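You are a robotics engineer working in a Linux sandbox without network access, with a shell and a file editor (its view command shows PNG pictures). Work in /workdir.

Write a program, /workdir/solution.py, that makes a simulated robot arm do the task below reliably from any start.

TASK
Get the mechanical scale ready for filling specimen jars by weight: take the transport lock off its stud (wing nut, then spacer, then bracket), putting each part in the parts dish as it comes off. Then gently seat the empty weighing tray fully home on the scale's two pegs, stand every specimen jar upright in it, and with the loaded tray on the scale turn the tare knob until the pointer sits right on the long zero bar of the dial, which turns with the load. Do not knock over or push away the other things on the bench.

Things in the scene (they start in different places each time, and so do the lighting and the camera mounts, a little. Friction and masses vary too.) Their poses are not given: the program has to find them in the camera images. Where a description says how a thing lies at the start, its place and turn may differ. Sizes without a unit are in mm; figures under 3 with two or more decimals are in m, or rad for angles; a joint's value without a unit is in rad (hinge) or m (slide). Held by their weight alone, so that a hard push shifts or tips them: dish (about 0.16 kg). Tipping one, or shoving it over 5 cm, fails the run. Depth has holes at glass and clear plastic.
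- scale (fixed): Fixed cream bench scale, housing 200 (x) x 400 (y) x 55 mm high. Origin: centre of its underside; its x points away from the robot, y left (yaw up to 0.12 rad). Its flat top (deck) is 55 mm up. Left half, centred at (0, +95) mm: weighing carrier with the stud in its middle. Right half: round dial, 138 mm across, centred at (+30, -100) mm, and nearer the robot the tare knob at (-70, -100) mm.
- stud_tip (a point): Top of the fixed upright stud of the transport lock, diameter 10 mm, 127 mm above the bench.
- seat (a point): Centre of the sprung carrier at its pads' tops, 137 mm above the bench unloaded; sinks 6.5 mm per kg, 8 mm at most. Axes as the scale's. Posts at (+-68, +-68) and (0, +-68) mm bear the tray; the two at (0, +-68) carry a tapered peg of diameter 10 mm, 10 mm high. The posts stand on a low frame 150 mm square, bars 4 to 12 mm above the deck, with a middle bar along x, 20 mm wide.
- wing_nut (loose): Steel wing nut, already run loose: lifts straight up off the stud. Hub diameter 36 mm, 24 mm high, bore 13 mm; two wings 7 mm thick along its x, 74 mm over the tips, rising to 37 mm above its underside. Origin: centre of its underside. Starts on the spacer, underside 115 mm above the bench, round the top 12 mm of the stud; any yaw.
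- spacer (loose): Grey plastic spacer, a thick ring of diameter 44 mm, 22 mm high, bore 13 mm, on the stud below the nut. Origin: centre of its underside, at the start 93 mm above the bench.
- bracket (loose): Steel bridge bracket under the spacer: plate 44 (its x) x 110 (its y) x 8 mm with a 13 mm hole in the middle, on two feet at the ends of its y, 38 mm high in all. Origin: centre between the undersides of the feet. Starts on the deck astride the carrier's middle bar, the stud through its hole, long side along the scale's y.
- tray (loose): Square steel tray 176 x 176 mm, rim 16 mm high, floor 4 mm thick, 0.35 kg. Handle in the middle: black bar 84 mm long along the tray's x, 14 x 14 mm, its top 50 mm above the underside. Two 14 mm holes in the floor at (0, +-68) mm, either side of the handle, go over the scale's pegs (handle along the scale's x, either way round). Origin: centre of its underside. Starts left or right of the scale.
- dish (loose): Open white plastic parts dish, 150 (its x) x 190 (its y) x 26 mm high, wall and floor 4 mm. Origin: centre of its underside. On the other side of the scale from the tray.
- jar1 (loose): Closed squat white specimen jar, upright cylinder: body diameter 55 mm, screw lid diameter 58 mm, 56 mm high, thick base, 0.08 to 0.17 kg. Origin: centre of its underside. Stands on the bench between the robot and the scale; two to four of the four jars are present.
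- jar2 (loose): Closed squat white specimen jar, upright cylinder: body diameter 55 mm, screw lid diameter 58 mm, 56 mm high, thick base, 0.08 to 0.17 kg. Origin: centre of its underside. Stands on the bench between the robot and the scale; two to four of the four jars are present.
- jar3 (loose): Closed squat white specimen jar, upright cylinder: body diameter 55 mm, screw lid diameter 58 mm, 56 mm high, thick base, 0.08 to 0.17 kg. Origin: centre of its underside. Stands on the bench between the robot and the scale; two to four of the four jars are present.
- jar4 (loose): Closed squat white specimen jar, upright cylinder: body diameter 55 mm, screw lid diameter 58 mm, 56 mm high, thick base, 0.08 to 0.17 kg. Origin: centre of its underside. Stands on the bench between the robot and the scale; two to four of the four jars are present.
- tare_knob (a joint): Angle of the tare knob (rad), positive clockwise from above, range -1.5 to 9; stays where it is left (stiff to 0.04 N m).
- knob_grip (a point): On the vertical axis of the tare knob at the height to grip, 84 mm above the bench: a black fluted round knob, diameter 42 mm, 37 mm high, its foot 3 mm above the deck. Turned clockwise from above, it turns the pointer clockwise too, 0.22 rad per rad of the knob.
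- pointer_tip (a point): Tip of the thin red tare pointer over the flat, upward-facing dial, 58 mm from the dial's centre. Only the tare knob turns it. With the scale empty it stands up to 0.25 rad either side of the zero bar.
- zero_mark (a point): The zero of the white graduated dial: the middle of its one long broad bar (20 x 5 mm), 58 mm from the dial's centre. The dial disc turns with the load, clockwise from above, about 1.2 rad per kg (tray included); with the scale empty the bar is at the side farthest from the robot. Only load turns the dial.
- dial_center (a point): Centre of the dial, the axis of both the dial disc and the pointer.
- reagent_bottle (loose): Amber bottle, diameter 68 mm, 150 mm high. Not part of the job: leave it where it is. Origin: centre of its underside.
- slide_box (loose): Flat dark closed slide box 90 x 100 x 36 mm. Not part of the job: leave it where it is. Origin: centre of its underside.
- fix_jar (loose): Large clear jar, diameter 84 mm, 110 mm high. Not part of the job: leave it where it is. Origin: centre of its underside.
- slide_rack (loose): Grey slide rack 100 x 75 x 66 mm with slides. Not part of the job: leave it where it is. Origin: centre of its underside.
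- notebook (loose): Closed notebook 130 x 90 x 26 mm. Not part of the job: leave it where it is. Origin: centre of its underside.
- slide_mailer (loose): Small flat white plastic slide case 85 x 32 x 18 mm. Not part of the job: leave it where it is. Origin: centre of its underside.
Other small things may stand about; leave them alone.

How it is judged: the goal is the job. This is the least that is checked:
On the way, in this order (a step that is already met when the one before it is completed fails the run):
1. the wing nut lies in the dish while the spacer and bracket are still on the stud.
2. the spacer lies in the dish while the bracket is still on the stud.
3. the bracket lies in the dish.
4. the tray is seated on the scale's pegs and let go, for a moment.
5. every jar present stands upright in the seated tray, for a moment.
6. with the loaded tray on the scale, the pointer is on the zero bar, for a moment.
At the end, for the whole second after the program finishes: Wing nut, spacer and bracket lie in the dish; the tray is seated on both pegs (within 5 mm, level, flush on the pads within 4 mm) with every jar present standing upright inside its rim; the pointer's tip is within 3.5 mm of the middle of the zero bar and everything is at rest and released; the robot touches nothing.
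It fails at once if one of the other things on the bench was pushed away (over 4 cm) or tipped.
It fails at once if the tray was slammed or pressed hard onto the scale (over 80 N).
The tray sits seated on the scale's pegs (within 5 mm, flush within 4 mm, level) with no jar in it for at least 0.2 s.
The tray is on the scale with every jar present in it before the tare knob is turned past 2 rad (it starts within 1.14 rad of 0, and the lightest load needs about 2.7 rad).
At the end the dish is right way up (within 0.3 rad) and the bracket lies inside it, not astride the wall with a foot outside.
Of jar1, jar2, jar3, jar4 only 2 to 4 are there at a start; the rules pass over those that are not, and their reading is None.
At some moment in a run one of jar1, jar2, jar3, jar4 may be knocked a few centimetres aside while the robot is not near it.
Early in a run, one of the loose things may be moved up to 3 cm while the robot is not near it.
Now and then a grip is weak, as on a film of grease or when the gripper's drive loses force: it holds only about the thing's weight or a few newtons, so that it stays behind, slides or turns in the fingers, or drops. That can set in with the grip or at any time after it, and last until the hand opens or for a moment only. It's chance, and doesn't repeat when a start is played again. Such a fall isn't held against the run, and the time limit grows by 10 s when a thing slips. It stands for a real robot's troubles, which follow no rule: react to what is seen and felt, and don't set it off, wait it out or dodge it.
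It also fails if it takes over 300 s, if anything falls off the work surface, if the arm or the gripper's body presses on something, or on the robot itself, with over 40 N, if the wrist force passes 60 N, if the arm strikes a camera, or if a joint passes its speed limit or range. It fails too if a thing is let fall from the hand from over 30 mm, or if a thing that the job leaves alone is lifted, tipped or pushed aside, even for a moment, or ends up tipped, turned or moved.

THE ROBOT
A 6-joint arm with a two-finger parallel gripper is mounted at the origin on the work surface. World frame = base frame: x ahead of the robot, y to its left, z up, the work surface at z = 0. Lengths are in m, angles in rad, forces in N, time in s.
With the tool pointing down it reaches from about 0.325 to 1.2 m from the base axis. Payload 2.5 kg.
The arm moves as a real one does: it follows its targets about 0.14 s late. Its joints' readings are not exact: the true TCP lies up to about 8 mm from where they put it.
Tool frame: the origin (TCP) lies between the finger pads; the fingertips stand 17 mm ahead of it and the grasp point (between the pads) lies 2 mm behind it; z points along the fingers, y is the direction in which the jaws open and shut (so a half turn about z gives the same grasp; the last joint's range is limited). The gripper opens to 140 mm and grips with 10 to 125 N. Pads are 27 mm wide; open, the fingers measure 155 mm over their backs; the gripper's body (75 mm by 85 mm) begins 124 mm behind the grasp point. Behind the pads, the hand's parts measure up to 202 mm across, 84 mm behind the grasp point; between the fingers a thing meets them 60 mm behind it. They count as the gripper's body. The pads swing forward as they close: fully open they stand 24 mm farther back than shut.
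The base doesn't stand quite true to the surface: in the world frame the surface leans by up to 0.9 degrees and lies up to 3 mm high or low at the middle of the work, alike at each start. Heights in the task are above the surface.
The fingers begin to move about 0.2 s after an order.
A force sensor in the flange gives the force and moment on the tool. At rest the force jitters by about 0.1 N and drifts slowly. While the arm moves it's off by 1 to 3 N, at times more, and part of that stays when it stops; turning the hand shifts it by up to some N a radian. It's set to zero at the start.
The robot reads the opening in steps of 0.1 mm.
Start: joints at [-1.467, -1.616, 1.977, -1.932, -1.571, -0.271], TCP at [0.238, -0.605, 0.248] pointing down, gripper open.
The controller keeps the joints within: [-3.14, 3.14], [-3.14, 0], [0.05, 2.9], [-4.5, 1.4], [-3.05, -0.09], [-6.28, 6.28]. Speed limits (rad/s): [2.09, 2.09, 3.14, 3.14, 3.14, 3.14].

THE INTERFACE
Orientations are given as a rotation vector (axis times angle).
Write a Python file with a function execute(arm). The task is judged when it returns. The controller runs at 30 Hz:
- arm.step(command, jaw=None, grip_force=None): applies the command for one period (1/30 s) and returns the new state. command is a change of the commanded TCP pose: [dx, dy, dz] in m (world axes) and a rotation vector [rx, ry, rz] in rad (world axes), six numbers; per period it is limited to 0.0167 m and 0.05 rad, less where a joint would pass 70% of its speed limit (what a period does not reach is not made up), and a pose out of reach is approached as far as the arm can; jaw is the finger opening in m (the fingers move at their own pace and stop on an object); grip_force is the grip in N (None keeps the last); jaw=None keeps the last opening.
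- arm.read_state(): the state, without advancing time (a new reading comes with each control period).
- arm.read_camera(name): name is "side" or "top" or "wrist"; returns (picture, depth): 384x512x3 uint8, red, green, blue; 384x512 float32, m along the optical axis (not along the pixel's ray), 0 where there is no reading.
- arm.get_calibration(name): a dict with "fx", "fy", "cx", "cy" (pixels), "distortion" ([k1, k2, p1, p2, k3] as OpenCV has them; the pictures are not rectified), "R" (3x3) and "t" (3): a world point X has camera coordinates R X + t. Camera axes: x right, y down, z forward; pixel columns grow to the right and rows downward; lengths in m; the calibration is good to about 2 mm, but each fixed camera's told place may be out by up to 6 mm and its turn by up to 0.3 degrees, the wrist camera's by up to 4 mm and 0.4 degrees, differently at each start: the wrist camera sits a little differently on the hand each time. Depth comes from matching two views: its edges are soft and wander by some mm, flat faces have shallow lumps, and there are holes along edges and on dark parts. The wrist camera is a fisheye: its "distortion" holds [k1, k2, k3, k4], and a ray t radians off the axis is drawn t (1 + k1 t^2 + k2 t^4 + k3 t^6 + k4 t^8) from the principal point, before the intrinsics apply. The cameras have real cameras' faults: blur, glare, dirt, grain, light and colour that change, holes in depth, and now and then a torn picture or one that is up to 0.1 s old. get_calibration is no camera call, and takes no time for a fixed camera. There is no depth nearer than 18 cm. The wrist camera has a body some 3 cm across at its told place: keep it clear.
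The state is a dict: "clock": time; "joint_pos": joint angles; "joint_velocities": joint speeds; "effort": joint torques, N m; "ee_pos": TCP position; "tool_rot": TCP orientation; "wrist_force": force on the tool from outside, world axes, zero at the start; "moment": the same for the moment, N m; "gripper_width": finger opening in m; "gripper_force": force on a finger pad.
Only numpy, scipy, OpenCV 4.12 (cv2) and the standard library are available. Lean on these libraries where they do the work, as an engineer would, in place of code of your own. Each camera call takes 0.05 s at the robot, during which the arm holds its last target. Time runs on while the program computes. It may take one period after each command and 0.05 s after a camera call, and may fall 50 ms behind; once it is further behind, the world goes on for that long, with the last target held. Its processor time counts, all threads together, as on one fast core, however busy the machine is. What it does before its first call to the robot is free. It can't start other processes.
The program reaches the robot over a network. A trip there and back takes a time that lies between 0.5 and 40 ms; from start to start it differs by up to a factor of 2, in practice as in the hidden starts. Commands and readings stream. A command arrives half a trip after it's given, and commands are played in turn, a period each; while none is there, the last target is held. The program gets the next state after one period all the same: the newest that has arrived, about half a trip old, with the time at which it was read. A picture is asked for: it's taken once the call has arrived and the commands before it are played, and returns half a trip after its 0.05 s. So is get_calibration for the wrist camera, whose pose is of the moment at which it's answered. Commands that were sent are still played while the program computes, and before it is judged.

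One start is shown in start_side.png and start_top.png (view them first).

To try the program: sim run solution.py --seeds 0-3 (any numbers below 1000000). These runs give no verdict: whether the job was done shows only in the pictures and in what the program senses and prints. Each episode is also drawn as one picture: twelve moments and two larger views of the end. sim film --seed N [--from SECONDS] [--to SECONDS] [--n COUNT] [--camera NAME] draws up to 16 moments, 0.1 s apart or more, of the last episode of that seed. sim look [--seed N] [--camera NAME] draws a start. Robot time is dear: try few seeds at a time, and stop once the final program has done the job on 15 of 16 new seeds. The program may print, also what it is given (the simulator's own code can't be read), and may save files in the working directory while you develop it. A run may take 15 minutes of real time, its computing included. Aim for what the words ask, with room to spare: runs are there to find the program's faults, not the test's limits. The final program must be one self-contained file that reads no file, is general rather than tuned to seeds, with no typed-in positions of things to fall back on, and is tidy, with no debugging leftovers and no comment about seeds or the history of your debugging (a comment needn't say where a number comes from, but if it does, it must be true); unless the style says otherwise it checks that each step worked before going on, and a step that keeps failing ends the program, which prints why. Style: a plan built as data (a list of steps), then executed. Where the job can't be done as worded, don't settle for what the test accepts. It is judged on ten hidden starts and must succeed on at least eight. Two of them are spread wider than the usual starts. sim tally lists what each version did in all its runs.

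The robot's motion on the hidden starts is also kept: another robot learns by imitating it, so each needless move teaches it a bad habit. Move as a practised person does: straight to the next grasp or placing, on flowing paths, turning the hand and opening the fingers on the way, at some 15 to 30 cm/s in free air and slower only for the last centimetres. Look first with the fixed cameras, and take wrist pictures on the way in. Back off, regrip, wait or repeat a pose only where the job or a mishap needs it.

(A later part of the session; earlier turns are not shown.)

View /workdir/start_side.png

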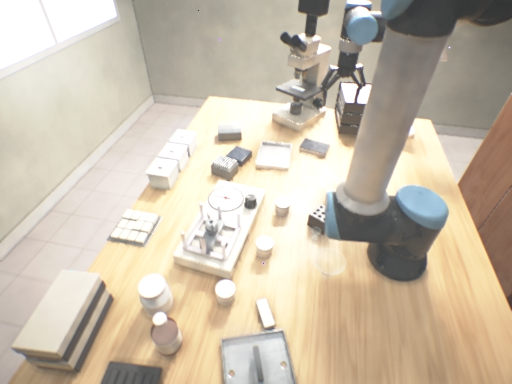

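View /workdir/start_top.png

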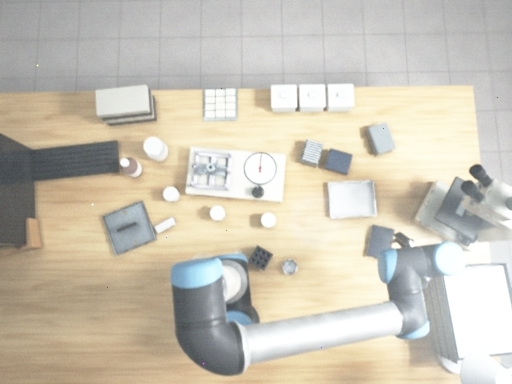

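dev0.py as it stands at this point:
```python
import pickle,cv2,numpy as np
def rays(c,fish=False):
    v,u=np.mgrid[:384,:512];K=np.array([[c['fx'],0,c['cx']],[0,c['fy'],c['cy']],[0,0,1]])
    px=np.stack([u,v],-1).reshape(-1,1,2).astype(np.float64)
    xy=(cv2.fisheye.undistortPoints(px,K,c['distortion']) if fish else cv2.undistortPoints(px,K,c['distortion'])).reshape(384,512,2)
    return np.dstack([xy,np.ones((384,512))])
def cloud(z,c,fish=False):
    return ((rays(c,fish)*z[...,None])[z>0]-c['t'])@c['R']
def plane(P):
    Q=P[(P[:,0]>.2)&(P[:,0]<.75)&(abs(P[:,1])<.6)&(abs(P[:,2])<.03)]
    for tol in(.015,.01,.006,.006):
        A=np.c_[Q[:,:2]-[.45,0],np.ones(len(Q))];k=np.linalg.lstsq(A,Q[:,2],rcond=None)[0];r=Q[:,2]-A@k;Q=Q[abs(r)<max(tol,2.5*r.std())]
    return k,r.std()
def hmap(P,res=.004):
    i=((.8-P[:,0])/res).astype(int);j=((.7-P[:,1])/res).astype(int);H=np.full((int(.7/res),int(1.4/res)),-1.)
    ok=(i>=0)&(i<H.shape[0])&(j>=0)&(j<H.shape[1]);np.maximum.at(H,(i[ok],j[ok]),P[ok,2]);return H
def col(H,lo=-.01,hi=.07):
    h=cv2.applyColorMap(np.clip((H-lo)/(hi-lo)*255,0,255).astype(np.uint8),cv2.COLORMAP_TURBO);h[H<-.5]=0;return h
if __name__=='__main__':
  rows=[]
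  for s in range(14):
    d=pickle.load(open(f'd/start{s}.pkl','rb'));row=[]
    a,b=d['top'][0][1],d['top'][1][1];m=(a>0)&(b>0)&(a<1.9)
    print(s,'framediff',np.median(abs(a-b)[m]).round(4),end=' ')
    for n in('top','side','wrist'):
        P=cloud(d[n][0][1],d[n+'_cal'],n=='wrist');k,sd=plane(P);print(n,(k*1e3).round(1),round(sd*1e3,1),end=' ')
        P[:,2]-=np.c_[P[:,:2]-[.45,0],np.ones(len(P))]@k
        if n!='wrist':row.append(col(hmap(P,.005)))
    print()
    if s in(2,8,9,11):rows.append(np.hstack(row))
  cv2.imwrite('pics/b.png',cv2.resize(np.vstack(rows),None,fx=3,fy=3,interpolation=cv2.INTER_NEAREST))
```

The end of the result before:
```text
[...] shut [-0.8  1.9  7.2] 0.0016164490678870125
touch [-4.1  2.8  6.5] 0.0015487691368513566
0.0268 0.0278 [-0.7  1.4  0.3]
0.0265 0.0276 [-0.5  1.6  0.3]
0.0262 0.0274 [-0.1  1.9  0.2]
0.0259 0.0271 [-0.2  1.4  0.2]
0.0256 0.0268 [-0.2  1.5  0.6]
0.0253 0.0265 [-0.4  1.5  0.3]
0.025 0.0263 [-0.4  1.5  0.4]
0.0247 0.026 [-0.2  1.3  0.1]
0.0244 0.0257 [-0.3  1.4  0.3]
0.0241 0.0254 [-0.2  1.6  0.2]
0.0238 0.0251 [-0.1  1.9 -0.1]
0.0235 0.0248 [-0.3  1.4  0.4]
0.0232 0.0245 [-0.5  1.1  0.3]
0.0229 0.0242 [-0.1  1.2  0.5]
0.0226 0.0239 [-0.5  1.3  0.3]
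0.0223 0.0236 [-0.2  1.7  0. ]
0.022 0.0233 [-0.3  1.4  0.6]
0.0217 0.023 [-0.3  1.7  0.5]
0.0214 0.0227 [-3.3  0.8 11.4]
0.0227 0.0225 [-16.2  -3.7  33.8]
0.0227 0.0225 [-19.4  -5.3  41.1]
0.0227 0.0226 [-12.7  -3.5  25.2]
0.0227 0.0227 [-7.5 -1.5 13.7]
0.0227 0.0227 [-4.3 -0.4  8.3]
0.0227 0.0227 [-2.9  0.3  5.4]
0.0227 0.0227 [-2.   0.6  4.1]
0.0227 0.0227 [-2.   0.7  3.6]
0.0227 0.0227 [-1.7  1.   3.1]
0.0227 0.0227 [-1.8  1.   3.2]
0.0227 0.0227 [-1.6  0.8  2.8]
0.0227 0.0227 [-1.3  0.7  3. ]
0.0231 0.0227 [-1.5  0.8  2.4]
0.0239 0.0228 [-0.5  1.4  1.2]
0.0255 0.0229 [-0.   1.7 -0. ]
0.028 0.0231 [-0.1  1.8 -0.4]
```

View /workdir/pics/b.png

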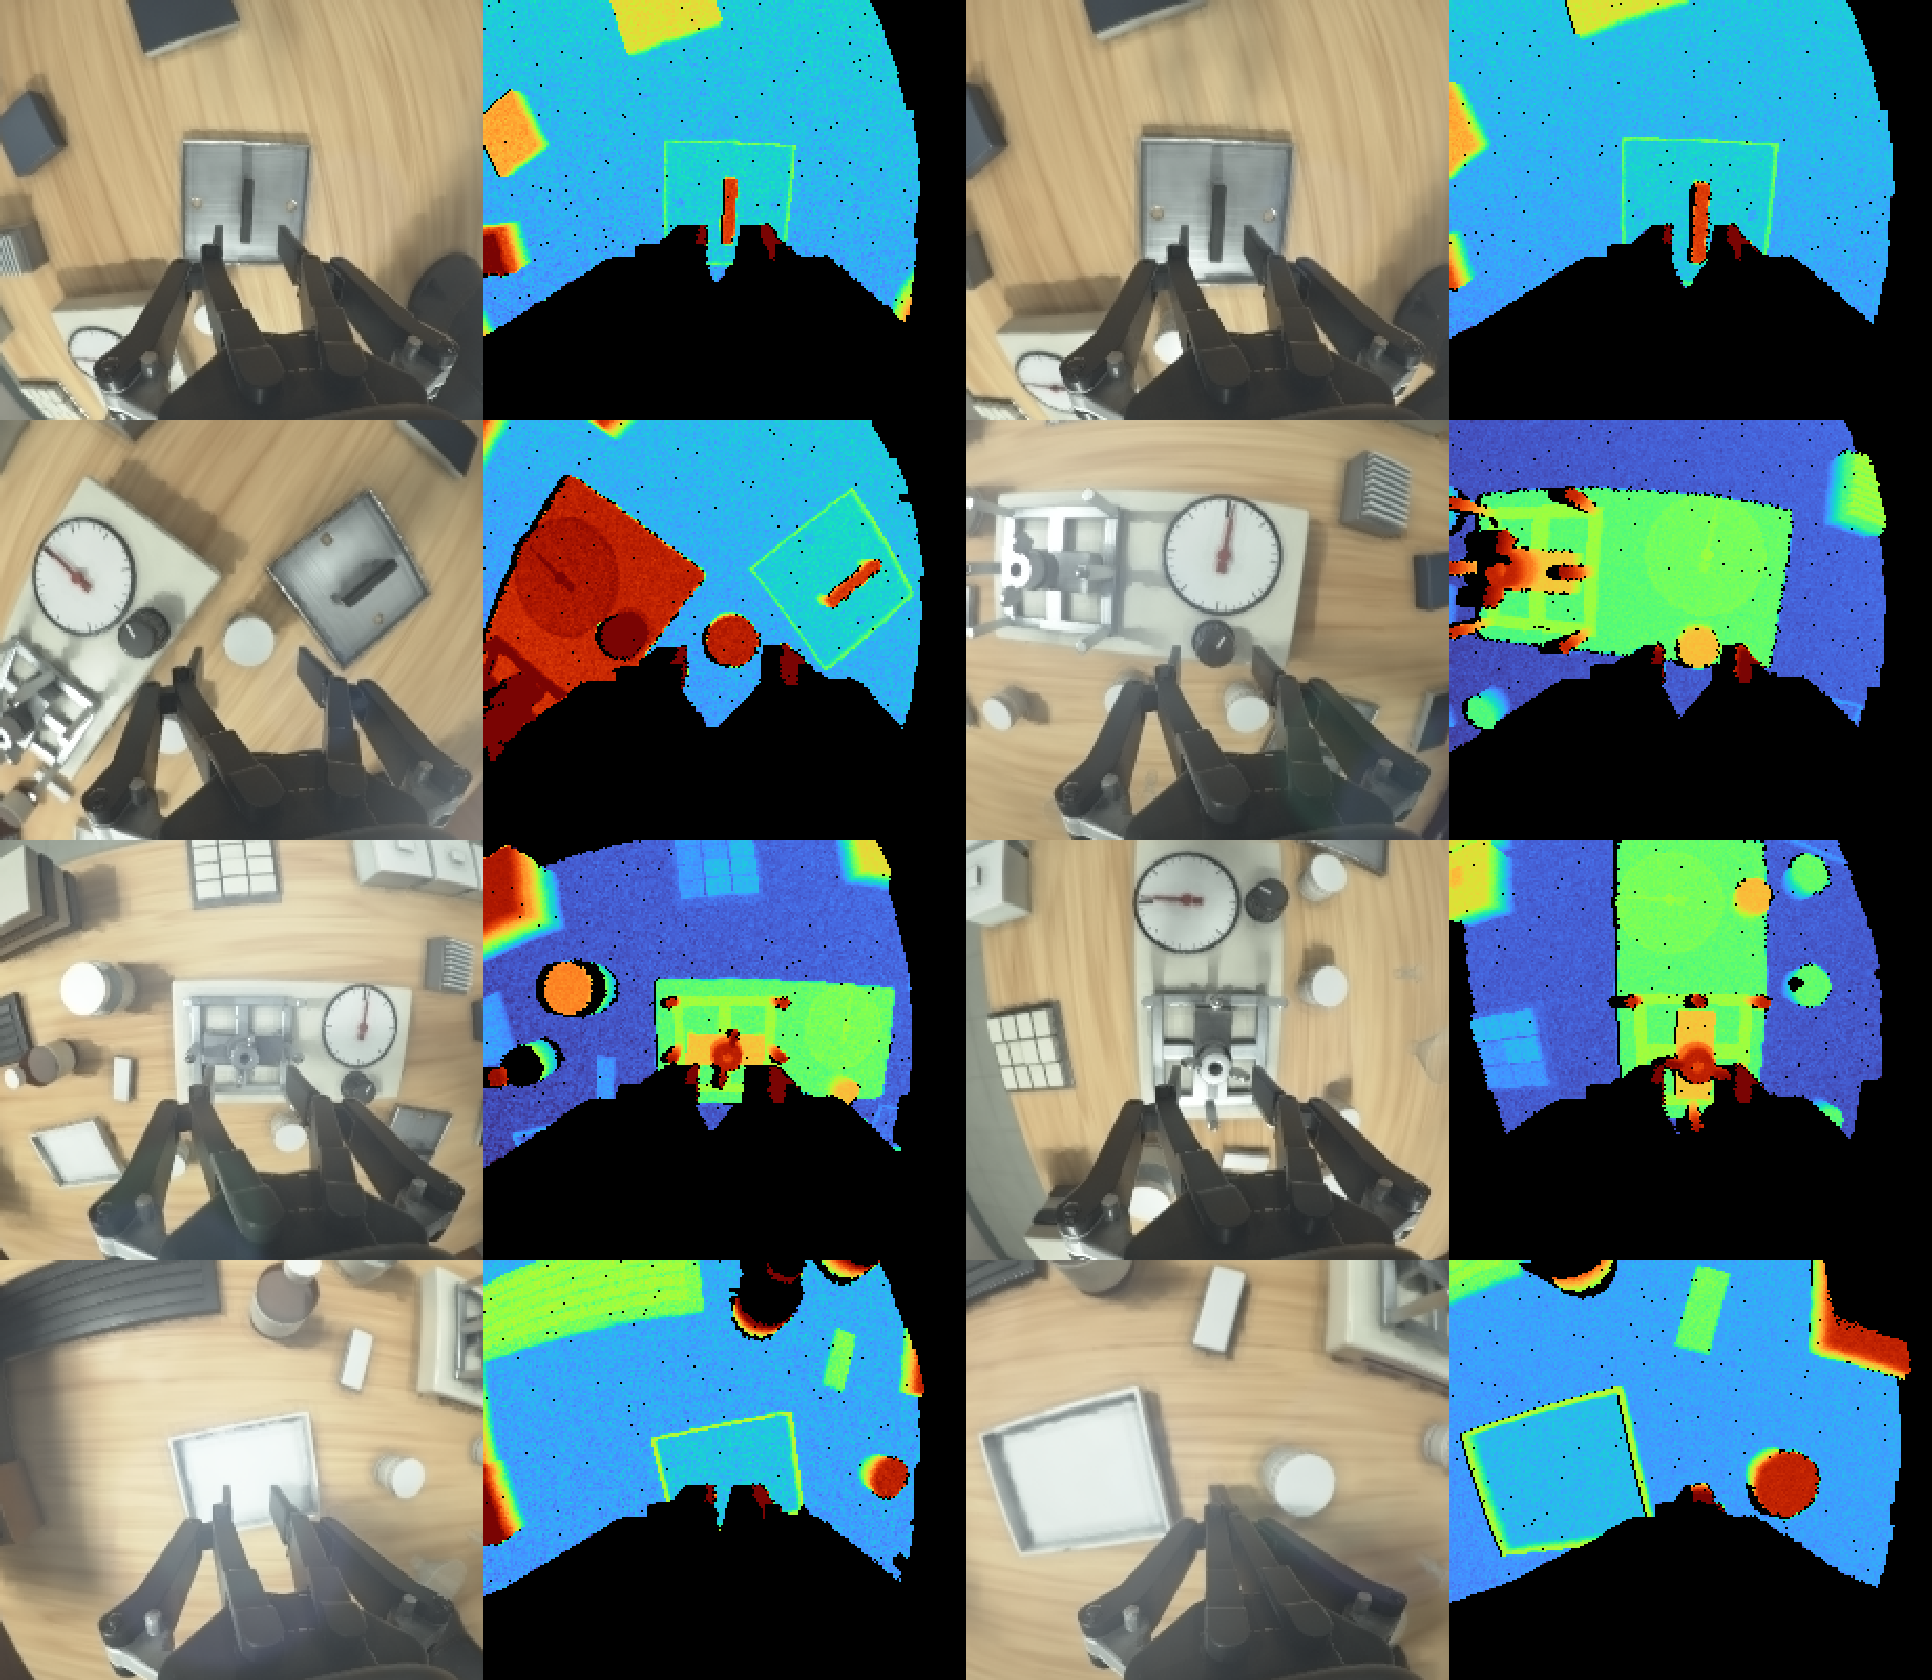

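```bash
cd /workdir; python3 -c "import matplotlib" ; cat > v2.py <<'E'
from dev0 import *
from scipy.spatial.transform import Rotation as Ro
log,shots=pickle.load(open('d/ex1.pkl','rb'))
def plot(XY,c,ctr,half,n=600):
    im=np.full((n,n,3),255,np.uint8);k=n/2/half
    for g in np.arange(-100,100)*.01:
        cc=(120,120,120) if round(g*100)%5==0 else (225,225,225)
        u=int(n/2+(g-ctr[0])*k);v=int(n/2-(g-ctr[1])*k);cv2.line(im,(u,0),(u,n),cc);cv2.line(im,(0,v),(n,v),cc)
    C=cv2.applyColorMap((np.clip(c,0,1)*255).astype(np.uint8)[:,None],cv2.COLORMAP_TURBO)[:,0]
    for p,q in zip(XY,C):cv2.circle(im,(int(n/2+(p[0]-ctr[0])*k),int(n/2-(p[1]-ctr[1])*k)),2,q.tolist(),-1)
    return im
if __name__=='__main__':
  A=[];F=[]
  for i,(tag,(im,z),c,s) in enumerate(shots):
    P=cloud(z,c,1);L=(P-[.6234,-.0113,.0075])@Ro.from_euler('z',-.1).as_matrix()
    if 3<=i<=7:A.append(np.c_[L,np.full(len(L),(i-3)/4)][(abs(L[:,0])<.11)&(abs(L[:,1])<.21)])
    if i==3:
        r=np.hypot(L[:,0]-.03,L[:,1]+.1)
        for a,b in((0,.005),(.02,.055),(.064,.068),(.075,.085)):print(a,b,np.median(L[(r>a)&(r<b)&(L[:,2]>.04),2]))
    Q=(P-s['ee_pos'])@Ro.from_rotvec(s['tool_rot']).as_matrix();Q=Q[(abs(Q[:,0])<.03)&(abs(Q[:,1])<.07)&(Q[:,2]<.022)]
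    if i in(3,4,5,6):F.append(np.c_[Q,np.full(len(Q),(i-3)/4)])
    print(tag,s['gripper_width'],[(len(q),(q.mean(0)*1e3).round(1)) for q in(Q[Q[:,1]<0],Q[Q[:,1]>0])])
  F=np.vstack(F);B=np.vstack(A);B=B[B[:,2]>.075]
  ims=[plot(B[:,:2],B[:,3],(0,.095),.1),plot(B[:,1:3],B[:,3],(.095,.1),.1),plot(B[:,[0,2]],B[:,3],(0,.1),.1),plot(F[:,[1,0]],F[:,3],(0,0),.05),plot(F[:,[1,2]],F[:,3],(0,0),.05),cv2.resize(shots[3][1][0][115:190,235:310,::-1],(600,600),interpolation=cv2.INTER_CUBIC)]
  cv2.imwrite('pics/b.png',np.vstack([np.hstack(ims[:3]),np.hstack(ims[3:])]))
E
python3 v2.py
```

View /workdir/pics/b.png

```text
tray 0.050032 [(34, array([ 10.8, -27.5, -15.6])), (85, array([  6.9,  26.8, -15.1]))]
tray 0.050032 [(30, array([ 10.5, -27.7, -12.9])), (88, array([  6.6,  27.4, -15.9]))]
jar 0.085012 [(55, array([  4.8, -44. , -12.8])), (141, array([  2.3,  43.6, -17.3]))]
0 0.005 0.06390074727084619
0.02 0.055 0.0583961678566302
0.064 0.068 0.058145193725535275
0.075 0.085 0.05522074844436014
knob 0.064978 [(40, array([  8.3, -34.7, -14.7])), (128, array([  3. ,  34.3, -15.2]))]
stud 0.064978 [(45, array([  8. , -34.5, -12.4])), (125, array([  2.9,  33.7, -16.4]))]
stud 0.064978 [(45, array([  7.2, -34.6, -12.7])), (127, array([  3.4,  33.5, -15.4]))]
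stud 0.064978 [(44, array([  6.7, -34.5, -11.5])), (128, array([  3.5,  33.3, -15.6]))]
stud 0.064978 [(45, array([  7.2, -34.6, -10.9])), (125, array([  2.5,  33.8, -15.2]))]
dish 0.03604 [(27, array([ 11.2, -21. , -12.8])), (64, array([  8.1,  21. , -14.3]))]
shut 0.0 [(33, array([10.9, -4. , -9.9])), (295, array([12.4, 50.5, -2.2]))]
touch 0.0 [(746, array([  8.6, -36.1,  12.5])), (776, array([ 9.5, 35.3,  6.1]))]
Traceback (most recent call last):
  File "<string>", line 1, in <module>
    import matplotlib
ModuleNotFoundError: No module named 'matplotlib'
```

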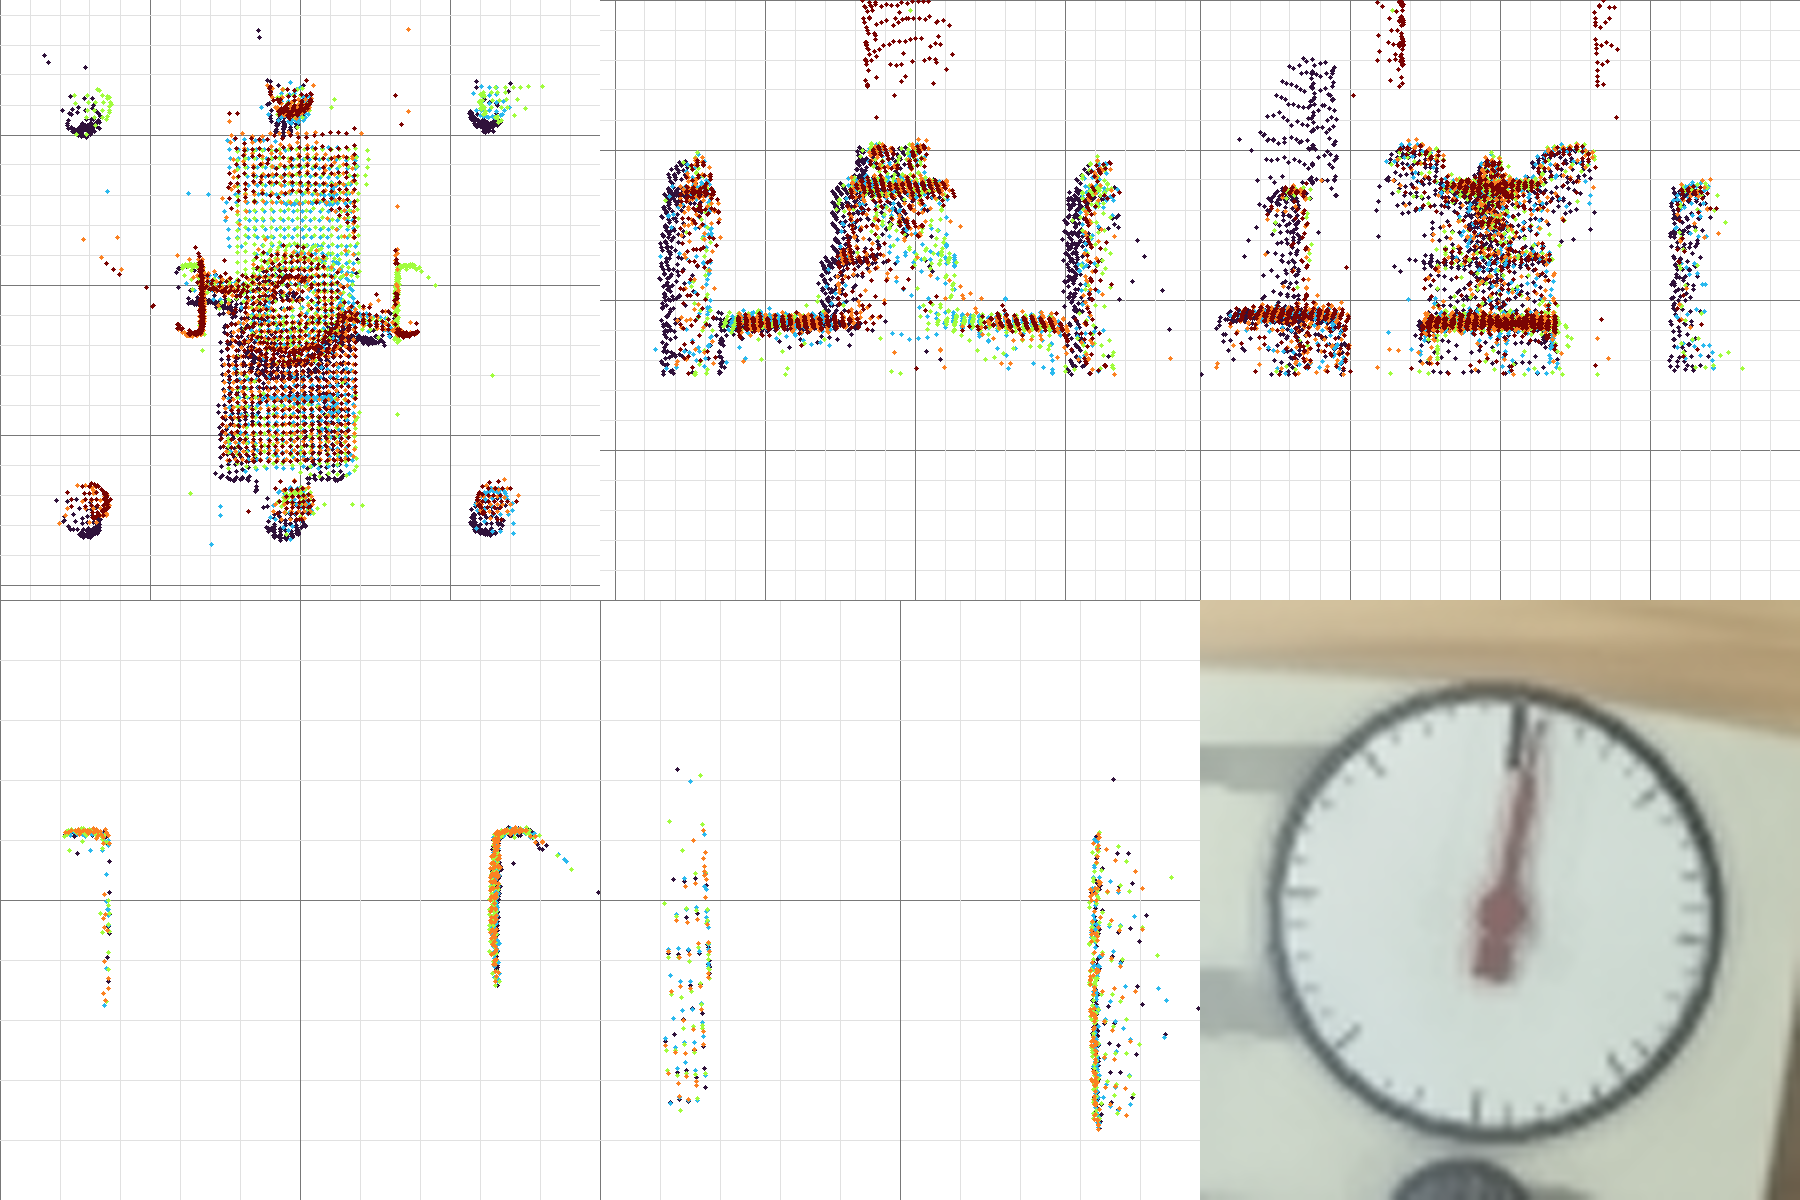

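```bash
cd /workdir; cat > p1.py <<'E'
"""Unlock the bench scale, seat its tray, load the specimen jars and tare it.

Lengths are in m, except in the shape tables (mm). Heights are above the bench. A thing's pose is
[x, y, height, roll, pitch, yaw]; the hand's is [x, y, z, yaw, tilt], with z in the robot's frame.
"""
from collections import namedtuple

import cv2
import numpy as np
from scipy import ndimage
from scipy.optimize import least_squares
from scipy.spatial.transform import Rotation

MM = 0.001


class Mishap(Exception):
    """A step did not work out; it may be tried again."""


# ---------------------------------------------------------------- geometry

def wrap(angle, period=2 * np.pi):
    return (angle + period / 2) % period - period / 2


def nearest_turn(angle, to, period=np.pi):
    return to + wrap(angle - to, period)


def gap(a, b):
    """Horizontal distance."""
    return np.linalg.norm(np.asarray(a)[..., :2] - np.asarray(b)[..., :2], axis=-1)


def upright(x, y, height=0.0, yaw=0.0):
    return np.array([x, y, height, 0.0, 0.0, yaw])


def axes(pose):
    return Rotation.from_euler("xyz", pose[3:]).as_matrix()


def to_local(pose, points):
    return (points - pose[:3]) @ axes(pose)


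def shifted(pose, offset):
    """The pose moved by an offset along its own axes."""
    return np.r_[pose[:3] + axes(pose) @ offset, pose[3:]]


def lean(pose):
    return np.arccos(np.clip(axes(pose)[2, 2], -1, 1))


def hand_rotation(yaw, tilt):
    return Rotation.from_euler("xyz", [np.pi, tilt, yaw])


def fingertip_reach(opening):
    """How far the fingertips stand ahead of the TCP: they swing back as the hand opens."""
    return 0.017 - 0.024 * (opening / 0.14) ** 2.4


# ---------------------------------------------------------------- height maps

CELL = 0.004
MAP_CORNER = np.array([0.1, -0.8])
MAP_SIZE = (210, 400)
MAP_XY = np.moveaxis(np.indices(MAP_SIZE), 0, -1) * CELL + MAP_CORNER


def cell_of(xy):
    index = np.rint((np.asarray(xy)[..., :2] - MAP_CORNER) / CELL).astype(int)
    return tuple(np.clip(index, 0, np.array(MAP_SIZE) - 1).T)


def height_map(points):
    """Highest point per cell, NaN where nothing was seen."""
    heights = np.full(MAP_SIZE, -1, np.float32)
    np.maximum.at(heights.reshape(-1), np.ravel_multi_index(cell_of(points), MAP_SIZE),
                  points[:, 2].astype(np.float32))
    seen = heights > -1
    share = cv2.blur(seen.astype(np.float32), (3, 3))
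    between = cv2.blur(heights * seen, (3, 3)) / np.where(share > 0.2, share, np.nan)
    return np.where(seen, heights, between)


class Shape:
    """A rigid thing made of boxes (x, y, bottom, top, length, width) and upright cylinders
    (x, y, bottom, top, diameter), kept as a signed distance field."""

    def __init__(self, *solids):
        halves = [np.array([s[4], s[-1], s[3] - s[2]]) / 2 for s in solids]
        centres = [np.array([s[0], s[1], (s[2] + s[3]) / 2]) for s in solids]
        self.corner = np.floor(np.min(np.subtract(centres, halves), axis=0)) - 14
        far = np.max(np.add(centres, halves), axis=0) + 15
        grid = np.ix_(*(np.arange(a, b, dtype=np.float32) for a, b in zip(self.corner, far)))
        self.field, self.tops = np.inf, 0
        for solid, centre, half in zip(solids, centres, halves):
            x, y, z = (np.abs(g - float(c)) for g, c in zip(grid, centre))
            a, b, c = half.tolist()
            side = np.hypot(x, y) - a if len(solid) == 5 else self._meet(x - a, y - b)
            self.field = np.minimum(self.field, self._meet(side, z - c) * MM)
            self.tops = np.maximum(self.tops, (side[..., 0] <= 0) * solid[3] * MM)
        self.height = self.tops.max()
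        self.radius = gap(np.argwhere(self.tops) + self.corner[:2], (0, 0)).max() * MM
        self.tops = ndimage.maximum_filter(self.tops, 3)

    @staticmethod
    def _meet(a, b):
        return np.hypot(np.maximum(a, 0), np.maximum(b, 0)) + np.minimum(np.maximum(a, b), 0)

    def distance(self, pose, points):
        index = to_local(pose, points) / MM - self.corner
        return ndimage.map_coordinates(self.field, index.T, float, order=1, mode="nearest")

    def render(self, pose, xy=MAP_XY):
        """Height map of the thing standing upright."""
        index = (xy - pose[:2]) @ axes(pose)[:2, :2] / MM - self.corner[:2]
        tops = ndimage.map_coordinates(self.tops, np.moveaxis(index, -1, 0), np.float32, order=0)
        return tops + np.float32(pose[2]) * (tops > 0)

    def match(self, heights, centre, reach, yaws=(0.0,)):
        """Poses within reach of centre, and at its height, where the height map shows the thing's
        outlines, as (score, pose), best first."""
        half = int(self.radius / CELL) + 4
        span = half + int(reach / CELL)
        offsets = (np.moveaxis(np.indices((2 * half + 1,) * 2), 0, -1) - half) * CELL
        i, j = cell_of(centre)
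        patch = np.pad(heights, span)[i:i + 2 * span + 1, j:j + 2 * span + 1]
        patch = np.clip(np.nan_to_num(patch - centre[2]), -0.005, self.height + 0.02)
        patch = cv2.GaussianBlur(patch.astype(np.float32), (0, 0), 1)
        scores = []
        for yaw in yaws:
            model = self.render(upright(0, 0, 0, yaw), offsets)
            band = (cv2.morphologyEx(model, cv2.MORPH_GRADIENT, disc(0.012)) > 0.01).astype(np.float32)
            band /= band.sum()
            model = cv2.GaussianBlur(model, (0, 0), 1)
            model -= (model * band).sum()
            energy = (model ** 2 * band).sum()
            product, mean, square = (cv2.matchTemplate(a, b, cv2.TM_CCORR) for a, b in
                                     ((patch, model * band), (patch, band), (patch ** 2, band)))
            # The added share of the model's energy keeps faint noise from scoring well.
            scores.append(product / np.sqrt(energy * (np.maximum(square - mean ** 2, 0) + 0.1 * energy)))
        best, turn = np.max(scores, axis=0), np.argmax(scores, axis=0)
        peaks = np.argwhere((best == ndimage.maximum_filter(best, 11)) & (best > 0.2))
        found = [(best[a, b], upright(*(MAP_XY[i, j] + (np.array([a, b]) - span + half) * CELL),
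                                      centre[2], yaws[turn[a, b]])) for a, b in peaks]
        return sorted(found, key=lambda entry: -entry[0])

    def fit(self, points, guess, free=(0, 1, 2, 5), within=0.008):
        """Refine the free entries of a pose; also give the number of points on the surface."""
        points = points[gap(points, guess) < self.radius + within]
        points = points[np.abs(self.distance(guess, points)) < within]
        if len(points) < 12:
            return guess, 0
        sample = points[::len(points) // 4000 + 1]
        units = np.eye(6)[list(free)] * np.repeat([MM, MM / self.radius], 3)

        def residuals(change):
            return np.r_[self.distance(guess + change @ units, sample) / MM, 0.05 * change]

        change = least_squares(residuals, np.zeros(len(free)), loss="cauchy", f_scale=1.5,
                               xtol=3e-3, ftol=1e-5, max_nfev=15).x
        pose = guess + change @ units
        return pose, int((np.abs(self.distance(pose, points)) < 0.003).sum())


def disc(radius):
    return cv2.getStructuringElement(cv2.MORPH_ELLIPSE, (2 * round(radius / CELL) + 1,) * 2)


def open_box(length, width, height, wall):
    return [(0, 0, 0, 4, length, width)] + [solid for side in (-0.5, 0.5) for solid in (
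        (side * (length - wall), 0, 0, height, wall, width),
        (0, side * (width - wall), 0, height, length, wall))]


SCALE = Shape((0, 0, 0, 55, 200, 400), (30, -100, 50, 58, 142), (-70, -100, 58, 95, 42),
              (0, 95, 55, 127, 10), (0, 95, 59, 67, 150, 20),
              *[(x, 95, 59, 67, 14, 150) for x in (-68, 68)],
              *[(0, y, 59, 67, 150, 14) for y in (27, 163)],
              *[(x, y, 59, 137, 14) for x in (-68, 0, 68) for y in (27, 163)],
              *[(0, y, 130, 147, 8) for y in (27, 163)])
NUT = Shape((0, 0, 0, 24, 36), (25, 0, 12, 37, 24, 7), (-25, 0, 12, 37, 24, 7))
SPACER = Shape((0, 0, 0, 22, 44))
BRACKET = Shape((0, 0, 30, 38, 44, 110), (0, 51, 0, 38, 44, 8), (0, -51, 0, 38, 44, 8))
TRAY = Shape(*open_box(176, 176, 16, 4), (0, 0, 36, 50, 84, 14))
DISH = Shape(*open_box(150, 190, 26, 4))
JAR = Shape((0, 0, 0, 56, 55), (0, 0, 44, 56, 58))
FINGER = Shape((0, 0, 0, 80, 27, 7.5))

SEAT = np.array([0, 0.095, 0.137])  # these three in the scale's frame
KNOB = np.array([-0.07, -0.1, 0.084])
DIAL = np.array([0.03, -0.1, 0.058])
FLOOR = 0.004  # of the tray and of the dish
POINTER_GEAR = 0.22


# ---------------------------------------------------------------- cameras

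class Lens:
    def __init__(self, calibration):
        c = calibration
        self.matrix = np.array([[c["fx"], 0, c["cx"]], [0, c["fy"], c["cy"]], [0, 0, 1]])
        self.distortion = np.asarray(c["distortion"], float)
        pixels = np.indices((384, 512))[::-1].reshape(2, -1).T.astype(np.float32)
        fisheye = len(self.distortion) == 4
        self.used = np.flatnonzero(gap(pixels, self.matrix[:2, 2]) < 1.3 * c["fx"])
        undistort = cv2.fisheye.undistortPoints if fisheye else cv2.undistortPoints
        flat = undistort(pixels[self.used, None], self.matrix, self.distortion)[:, 0]
        self.rays = np.c_[flat, np.ones(len(flat))]

    def points(self, depth):
        depth = depth.ravel()[self.used]
        return (self.rays * depth[:, None])[depth > 0]


class View:
    """A picture and its points, levelled on the bench as it is seen round a given place."""

    def __init__(self, lens, picture, depth, rotation, origin, centre, reach):
        self.lens, self.picture, self.rotation, self.origin = lens, picture, rotation, origin
        points = lens.points(depth) @ rotation.T + origin
        bench = points[::11]
        bench = bench[(gap(bench, centre) < reach) & (np.abs(bench[:, 2]) < 0.04)]
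        if len(bench) < 60:
            raise Mishap("the camera does not show the bench")
        terms = np.c_[bench[:, :2], np.ones(len(bench))]
        self.plane = np.array([0, 0, np.percentile(bench[:, 2], 35)])
        for tolerance in (0.01, 0.006, 0.003, 0.003):
            off = np.abs(bench[:, 2] - terms @ self.plane)
            close = off < max(tolerance, 2 * np.median(off))
            self.plane = np.linalg.lstsq(terms[close], bench[close, 2], rcond=None)[0]
        points[:, 2] -= self.bench_z(points)
        self.points = points[(points[:, 2] > -0.03) & (points[:, 2] < 0.22)]

    def bench_z(self, xy):
        return xy[..., :2] @ self.plane[:2] + self.plane[2]

    def above(self, height):
        return self.points[self.points[:, 2] > height]

    def colours(self, points):
        """Colours seen at a two-dimensional array of points."""
        world = points.reshape(-1, 3).copy()
        world[:, 2] += self.bench_z(world)
        project = cv2.fisheye.projectPoints if len(self.lens.distortion) == 4 else cv2.projectPoints
        pixels = project(((world - self.origin) @ self.rotation)[None], np.zeros(3), np.zeros(3),
                         self.lens.matrix, self.lens.distortion)[0]
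        pixels = pixels.reshape(*points.shape[:2], 2).astype(np.float32)
        return cv2.remap(self.picture, pixels, None, cv2.INTER_CUBIC).astype(np.float32)
E
cat > t1.py <<'E'
import time;t=time.time()
from p1 import *
print('load',time.time()-t)
import pickle
np.set_printoptions(precision=1,suppress=True,linewidth=200)
cv2.setNumThreads(1)
log,shots=pickle.load(open('d/ex1.pkl','rb'))
L=Lens(shots[0][2])
for tag,(im,z),c,s in shots[:9]:
    T=Rotation.from_rotvec(s['tool_rot']).as_matrix();o=-c['R'].T@c['t']
    Q=(L.points(z)@c['R']+o-s['ee_pos'])@T;w=s['gripper_width'];Q=Q[Q[:,2]<.005]
    offs=[]
    for sd in(-1,1):
        g=upright(0,sd*(w/2+.00375),-.06);p,n=FINGER.fit(Q,g,(0,1));offs.append((p-g)[:3])
    print(tag,np.array(offs)[:,:2].ravel()*1e3,end=' ')
    t=time.time();v=View(L,im,z,c['R'].T,o-T@offs[1],s['ee_pos'],.35);H=height_map(v.points);t1=time.time()
    sh,g={'tray':(TRAY,upright(.355,-.295,0,-1.85)),'jar':(TRAY,upright(.355,-.295,0,-1.85)),'dish':(DISH,upright(.42,.47,0,.2))}.get(tag,(SCALE,upright(.623,-.011,0,-.1)))
    sc,p=sh.match(H,g,.05,g[5]+np.array([-.1,0,.1]))[0];t2=time.time();p,n=sh.fit(v.above(.008),p);t3=time.time()
    print(round(sc,2),(shifted(p,SEAT) if sh is SCALE else p)*1e3,n,np.diff([t,t1,t2,t3])*1e3)
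for s in range(14):
    d=pickle.load(open(f'd/start{s}.pkl','rb'));V=[];t=time.time()
    for n in('top','side'):
        c=d[n+'_cal'];L=Lens(c)
        V+=[View(L,*f,c['R'].T,-c['R'].T@c['t'],(.5,0),.55) for f in d[n]]
    M=np.array([height_map(v.points) for v in V]);W=np.isfinite(M)*np.array([1,1,3])[:,None,None]
    H=(np.nan_to_num(M)*W).sum(0)/np.maximum(W.sum(0),1e-9);t1=time.time()
    c=upright(.5,0)
    print('seed',s)
    for nm,sh,yaws,k in(('scale',SCALE,np.arange(-.2,.21,.05),2),('tray',TRAY,np.arange(0,np.pi,.13),2),('dish',DISH,np.arange(-1.57,1.57,.1),2),('jar',JAR,(0,),6)):
        r=sh.match(H,c,.6,yaws)[:k];print('  ',nm,*['%.2f %s'%(a,(p[[0,1,5]]*1e3).astype(int)) for a,p in r])
        if sh is SCALE:
            p,n=SCALE.fit(V[2].above(.02),r[0][1],within=.012);q=to_local(shifted(p,SEAT),V[2].points);rr=gap(q,(0,0));q=q[(rr>.021)&(rr<.042)&(q[:,2]>-.008)]
            z=np.exp(2j*np.arctan2(q[:,1],q[:,0])).mean();print('   side fit',p*1e3,'nut',len(q),round(np.angle(z)/2,2),round(abs(z),2))
    print('   t',t1-t,time.time()-t1)
E
OMP_NUM_THREADS=1 python3 t1.py
```

```text
load 3.146606683731079
tray [-2.4  0.5 -2.6  0.3] 0.88 [  348.2  -300.1    -0.3     0.      0.  -1881.6] 414 [4.8 9.8 5.5]
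tray [-2.4  0.  -2.8  0.2] 0.88 [  348.6  -299.7    -0.5     0.      0.  -1877.1] 576 [4.4 6.9 8.5]
jar [-2.   0.3 -2.2  0.2] 0.9 [  351.   -297.2    -0.9     0.      0.  -1876.7] 602 [4.1 6.9 8.7]
knob [-2.3  0.5 -2.3  0.3] 0.75 [629.8  80.  136.8   0.    0.  -93.9] 9374 [ 3.8 10.3 21.3]
stud [-2.5  0.4 -2.3  0.2] 0.63 [630.4  81.5 136.9   0.    0.  -95.5] 4370 [ 3.6 10.6 19.4]
stud [-2.2  0.4 -2.2 -0.1] 0.51 [ 632.1   82.   136.9    0.     0.  -100. ] 2222 [ 4.5 10.8 17.2]
stud [-2.1  0.2 -2.1 -0.1] 0.64 [630.   82.4 136.8   0.    0.  -98. ] 5391 [ 3.9 10.4 25.9]
stud [-2.2  0.3 -2.7  0.2] 0.62 [630.   81.9 136.8   0.    0.  -94.3] 6984 [ 3.8 10.7 24.2]
dish [-2.1 -0.1 -2.1  0.4] 0.57 [410.2 460.9  -0.    0.    0.  202.3] 365 [4.3 6.3 5.1]
Traceback (most recent call last):
  File "/workdir/t1.py", line 25, in <module>
    M=np.array([height_map(v.points) for v in V]);W=np.isfinite(M)*np.array([1,1,3])[:,None,None]
                                                    ~~~~~~~~~~~~~~^~~~~~~~~~~~~~~~~~~~~~~~~~~~~~~
ValueError: operands could not be broadcast together with shapes (6,210,400) (3,1,1)
```

```bash
cd /workdir; sed -i "s/for f in d\[n\]\]/for f in d[n][:2 if n=='top' else 1]]/" t1.py; OMP_NUM_THREADS=1 python3 t1.py | tail -n +11
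```

```text
seed 0
   scale 0.81 [ 636  -16 -100] 0.53 [ 616 -204 -100]
   side fit [ 630.2  -17.7    0.3    0.     0.  -115. ] nut 37 0.75 0.85
   tray 0.79 [ 372  404 2730] 0.71 [675 332 780]
   dish 0.49 [ 648  104 1430] 0.47 [ 372 -332   30]
   jar 0.85 [ 540 -288    0] 0.85 [460  48   0] 0.80 [448 -40   0] 0.80 [572 480   0] 0.59 [ 912 -476    0] 0.58 [ 908 -188    0]
   t 0.09866452217102051 0.38392138481140137
seed 1
   scale 0.82 [624  28  99] 0.52 [ 656 -176  199]
   side fit [625.7  24.3  -0.    0.    0.  106.7] nut 32 -0.67 0.97
   tray 0.75 [376 308 260] 0.66 [ 600  420 3120]
   dish 0.57 [ 463 -392   30] 0.50 [  612   144 -1470]
   jar 0.83 [476 -84   0] 0.83 [600 436   0] 0.80 [436   8   0] 0.79 [448 168   0] 0.62 [ 908 -184    0] 0.55 [ 628 -312    0]
   t 0.07019710540771484 0.3105170726776123
seed 2
   scale 0.83 [ 624  -12 -100] 0.48 [ 604 -148 -150]
   side fit [ 622.   -10.1    0.5    0.     0.  -104.2] nut 18 -0.42 0.96
   tray 0.84 [ 356 -296 1300] 0.71 [ 136  -56 3120]
   dish 0.67 [412 460 230] 0.48 [ 636  108 1430]
   jar 0.87 [456   8   0] 0.87 [420 232   0] 0.85 [ 440 -156    0] 0.69 [628 428   0] 0.62 [ 912 -180    0] 0.56 [ 548 -108    0]
   t 0.06631731986999512 0.297926664352417
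seed 3
   scale 0.82 [612 -20   0] 0.59 [612 -80   0]
   side fit [610.  -15.9   0.    0.    0.   18.4] nut 27 0.91 0.89
   tray 0.83 [ 544 -356 1560] 0.70 [ 756 -576  130]
   dish 0.58 [392 460 -69] 0.50 [  608   100 -1570]
   jar 0.86 [376 204   0] 0.86 [440 128   0] 0.84 [ 432 -136    0] 0.82 [ 412 -228    0] 0.73 [592 460   0] 0.58 [ 912 -188    0]
   t 0.07095789909362793 0.2919940948486328
seed 4
   scale 0.83 [ 644    0 -100] 0.45 [ 628 -136 -100]
   side fit [ 642.    -2.5    0.3    0.     0.  -102.7] nut 31 -1.47 0.92
   tray 0.82 [ 468  368 2860] 0.68 [708 348 780]
   dish 0.59 [ 444 -484  130] 0.49 [ 656  120 1430]
   jar 0.88 [440 116   0] 0.87 [ 452 -184    0] 0.78 [548 508   0] 0.61 [ 908 -184    0] 0.58 [ 908 -472    0] 0.56 [568 -92   0]
   t 0.06878995895385742 0.28119468688964844
seed 5
   scale 0.83 [640  16 -50] 0.60 [636 -48 -50]
   side fit [639.6  16.8   0.3   0.    0.  -47.1] nut 31 1.32 0.94
   tray 0.85 [488 384 520] 0.68 [215  88   0]
   dish 0.52 [ 436 -480  230] 0.50 [ 644  136 1530]
   jar 0.90 [432   4   0] 0.86 [348 236   0] 0.74 [624 452   0] 0.61 [ 912 -188    0] 0.57 [568 -80   0] 0.56 [236  76   0]
   t 0.06783175468444824 0.27426648139953613
seed 6
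   scale 0.82 [628  -8 -50] 0.58 [624 -72 -50]
   side fit [627.3  -6.5  -0.2   0.    0.  -35.6] nut 22 1.11 0.96
   tray 0.87 [ 580  348 2600] 0.70 [ 728 -584  390]
   dish 0.66 [ 436 -388 -169] 0.49 [ 624 -132 1530]
   jar 0.89 [392 256   0] 0.87 [436 -20   0] 0.86 [ 444 -128    0] 0.68 [752 428   0] 0.59 [ 560 -108    0] 0.57 [ 908 -188    0]
   t 0.06836438179016113 0.29271507263183594
seed 7
   scale 0.82 [632  28 -50] 0.56 [628 -40 -50]
   side fit [630.6  28.7  -0.3   0.    0.  -68.9] nut 36 0.03 0.95
   tray 0.87 [540 416 910] 0.76 [ 756 -572  260]
   dish 0.49 [ 640  148 1530] 0.48 [ 624  -92 1530]
   jar 0.86 [456  36   0] 0.86 [ 436 -224    0] 0.86 [424 -52   0] 0.76 [748 424   0] 0.62 [560 -68   0] 0.59 [ 912 -180    0]
   t 0.06791472434997559 0.29006481170654297
seed 8
   scale 0.82 [616  24  49] 0.58 [620 -40  49]
   side fit [615.1  23.2   0.1   0.    0.   63.5] nut 32 1.01 0.94
   tray 0.86 [ 316  372 1560] 0.67 [ 608  424 1560]
   dish 0.61 [ 428 -344  -69] 0.49 [  608   144 -1470]
   jar 0.87 [452 -24   0] 0.86 [ 404 -112    0] 0.86 [400 148   0] 0.86 [520 292   0] 0.65 [600 432   0] 0.64 [556 -84   0]
   t 0.0702059268951416 0.276533842086792
seed 9
   scale 0.81 [644  -8  49] 0.49 [ 652 -144   49]
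   side fit [642.9  -8.7  -0.5   0.    0.   71.9] nut 27 1.51 0.94
   tray 0.87 [ 552  336 1300] 0.69 [219  92   0]
   dish 0.58 [ 412 -352  230] 0.49 [  636   112 -1470]
   jar 0.88 [448  92   0] 0.87 [440 -68   0] 0.86 [352 280   0] 0.86 [ 476 -184    0] 0.74 [588 496   0] 0.58 [ 912 -184    0]
   t 0.06784582138061523 0.2969784736633301
seed 10
   scale 0.81 [ 644  -12 -100] 0.58 [640 -76 -50]
   side fit [642.2 -11.4   0.1   0.    0.  -84.3] nut 27 1.05 0.94
   tray 0.87 [ 444  240 1040] 0.76 [ 752 -572  390]
   dish 0.57 [ 416 -468  -69] 0.47 [ 636 -132 1530]
   jar 0.90 [424  72   0] 0.88 [476   4   0] 0.86 [ 416 -288    0] 0.72 [600 448   0] 0.61 [ 908 -180    0] 0.60 [ 568 -108    0]
   t 0.06861543655395508 0.2913370132446289
seed 11
   scale 0.83 [612 -28  49] 0.50 [ 616 -160   49]
   side fit [613.9 -27.5  -0.5   0.    0.   51.1] nut 29 0.82 0.87
   tray 0.79 [ 456 -424  520] 0.69 [ 708  284 1170]
   dish 0.57 [364 280 130] 0.47 [  616  -148 -1470]
   jar 0.83 [432 104   0] 0.81 [548 460   0] 0.76 [ 404 -164    0] 0.61 [ 908 -180    0] 0.60 [ 548 -132    0] 0.53 [ 912 -480    0]
   t 0.06667423248291016 0.28662729263305664
seed 12
   scale 0.81 [620  32 -50] 0.48 [ 604 -104 -100]
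   side fit [617.5  30.4  -0.4   0.    0.  -66.4] nut 24 -0.35 0.95
   tray 0.86 [ 508  408 2730] 0.68 [219  92   0]
   dish 0.65 [ 436 -464  230] 0.49 [ 628  152 1530]
   jar 0.88 [344 324   0] 0.85 [ 348 -248    0] 0.71 [572 568   0] 0.60 [ 908 -180    0] 0.58 [544 -64   0] 0.54 [ 760 -336    0]
   t 0.06589484214782715 0.29493188858032227
seed 13
   scale 0.75 [648  24 -50] 0.44 [192 -72  49]
   side fit [637.9  21.8  -0.5   0.    0.  -55.4] nut 35 1.09 0.88
   tray 0.79 [ 504 -400 1430] 0.68 [ 444 -232 1950]
   dish 0.44 [ 644  -88 1530] 0.43 [  656   144 -1570]
   jar 0.84 [400 136   0] 0.82 [596 460   0] 0.81 [408 308   0] 0.79 [ 440 -228    0] 0.78 [440 -80   0] 0.58 [268 -92   0]
   t 0.0701589584350586 0.32172489166259766
```

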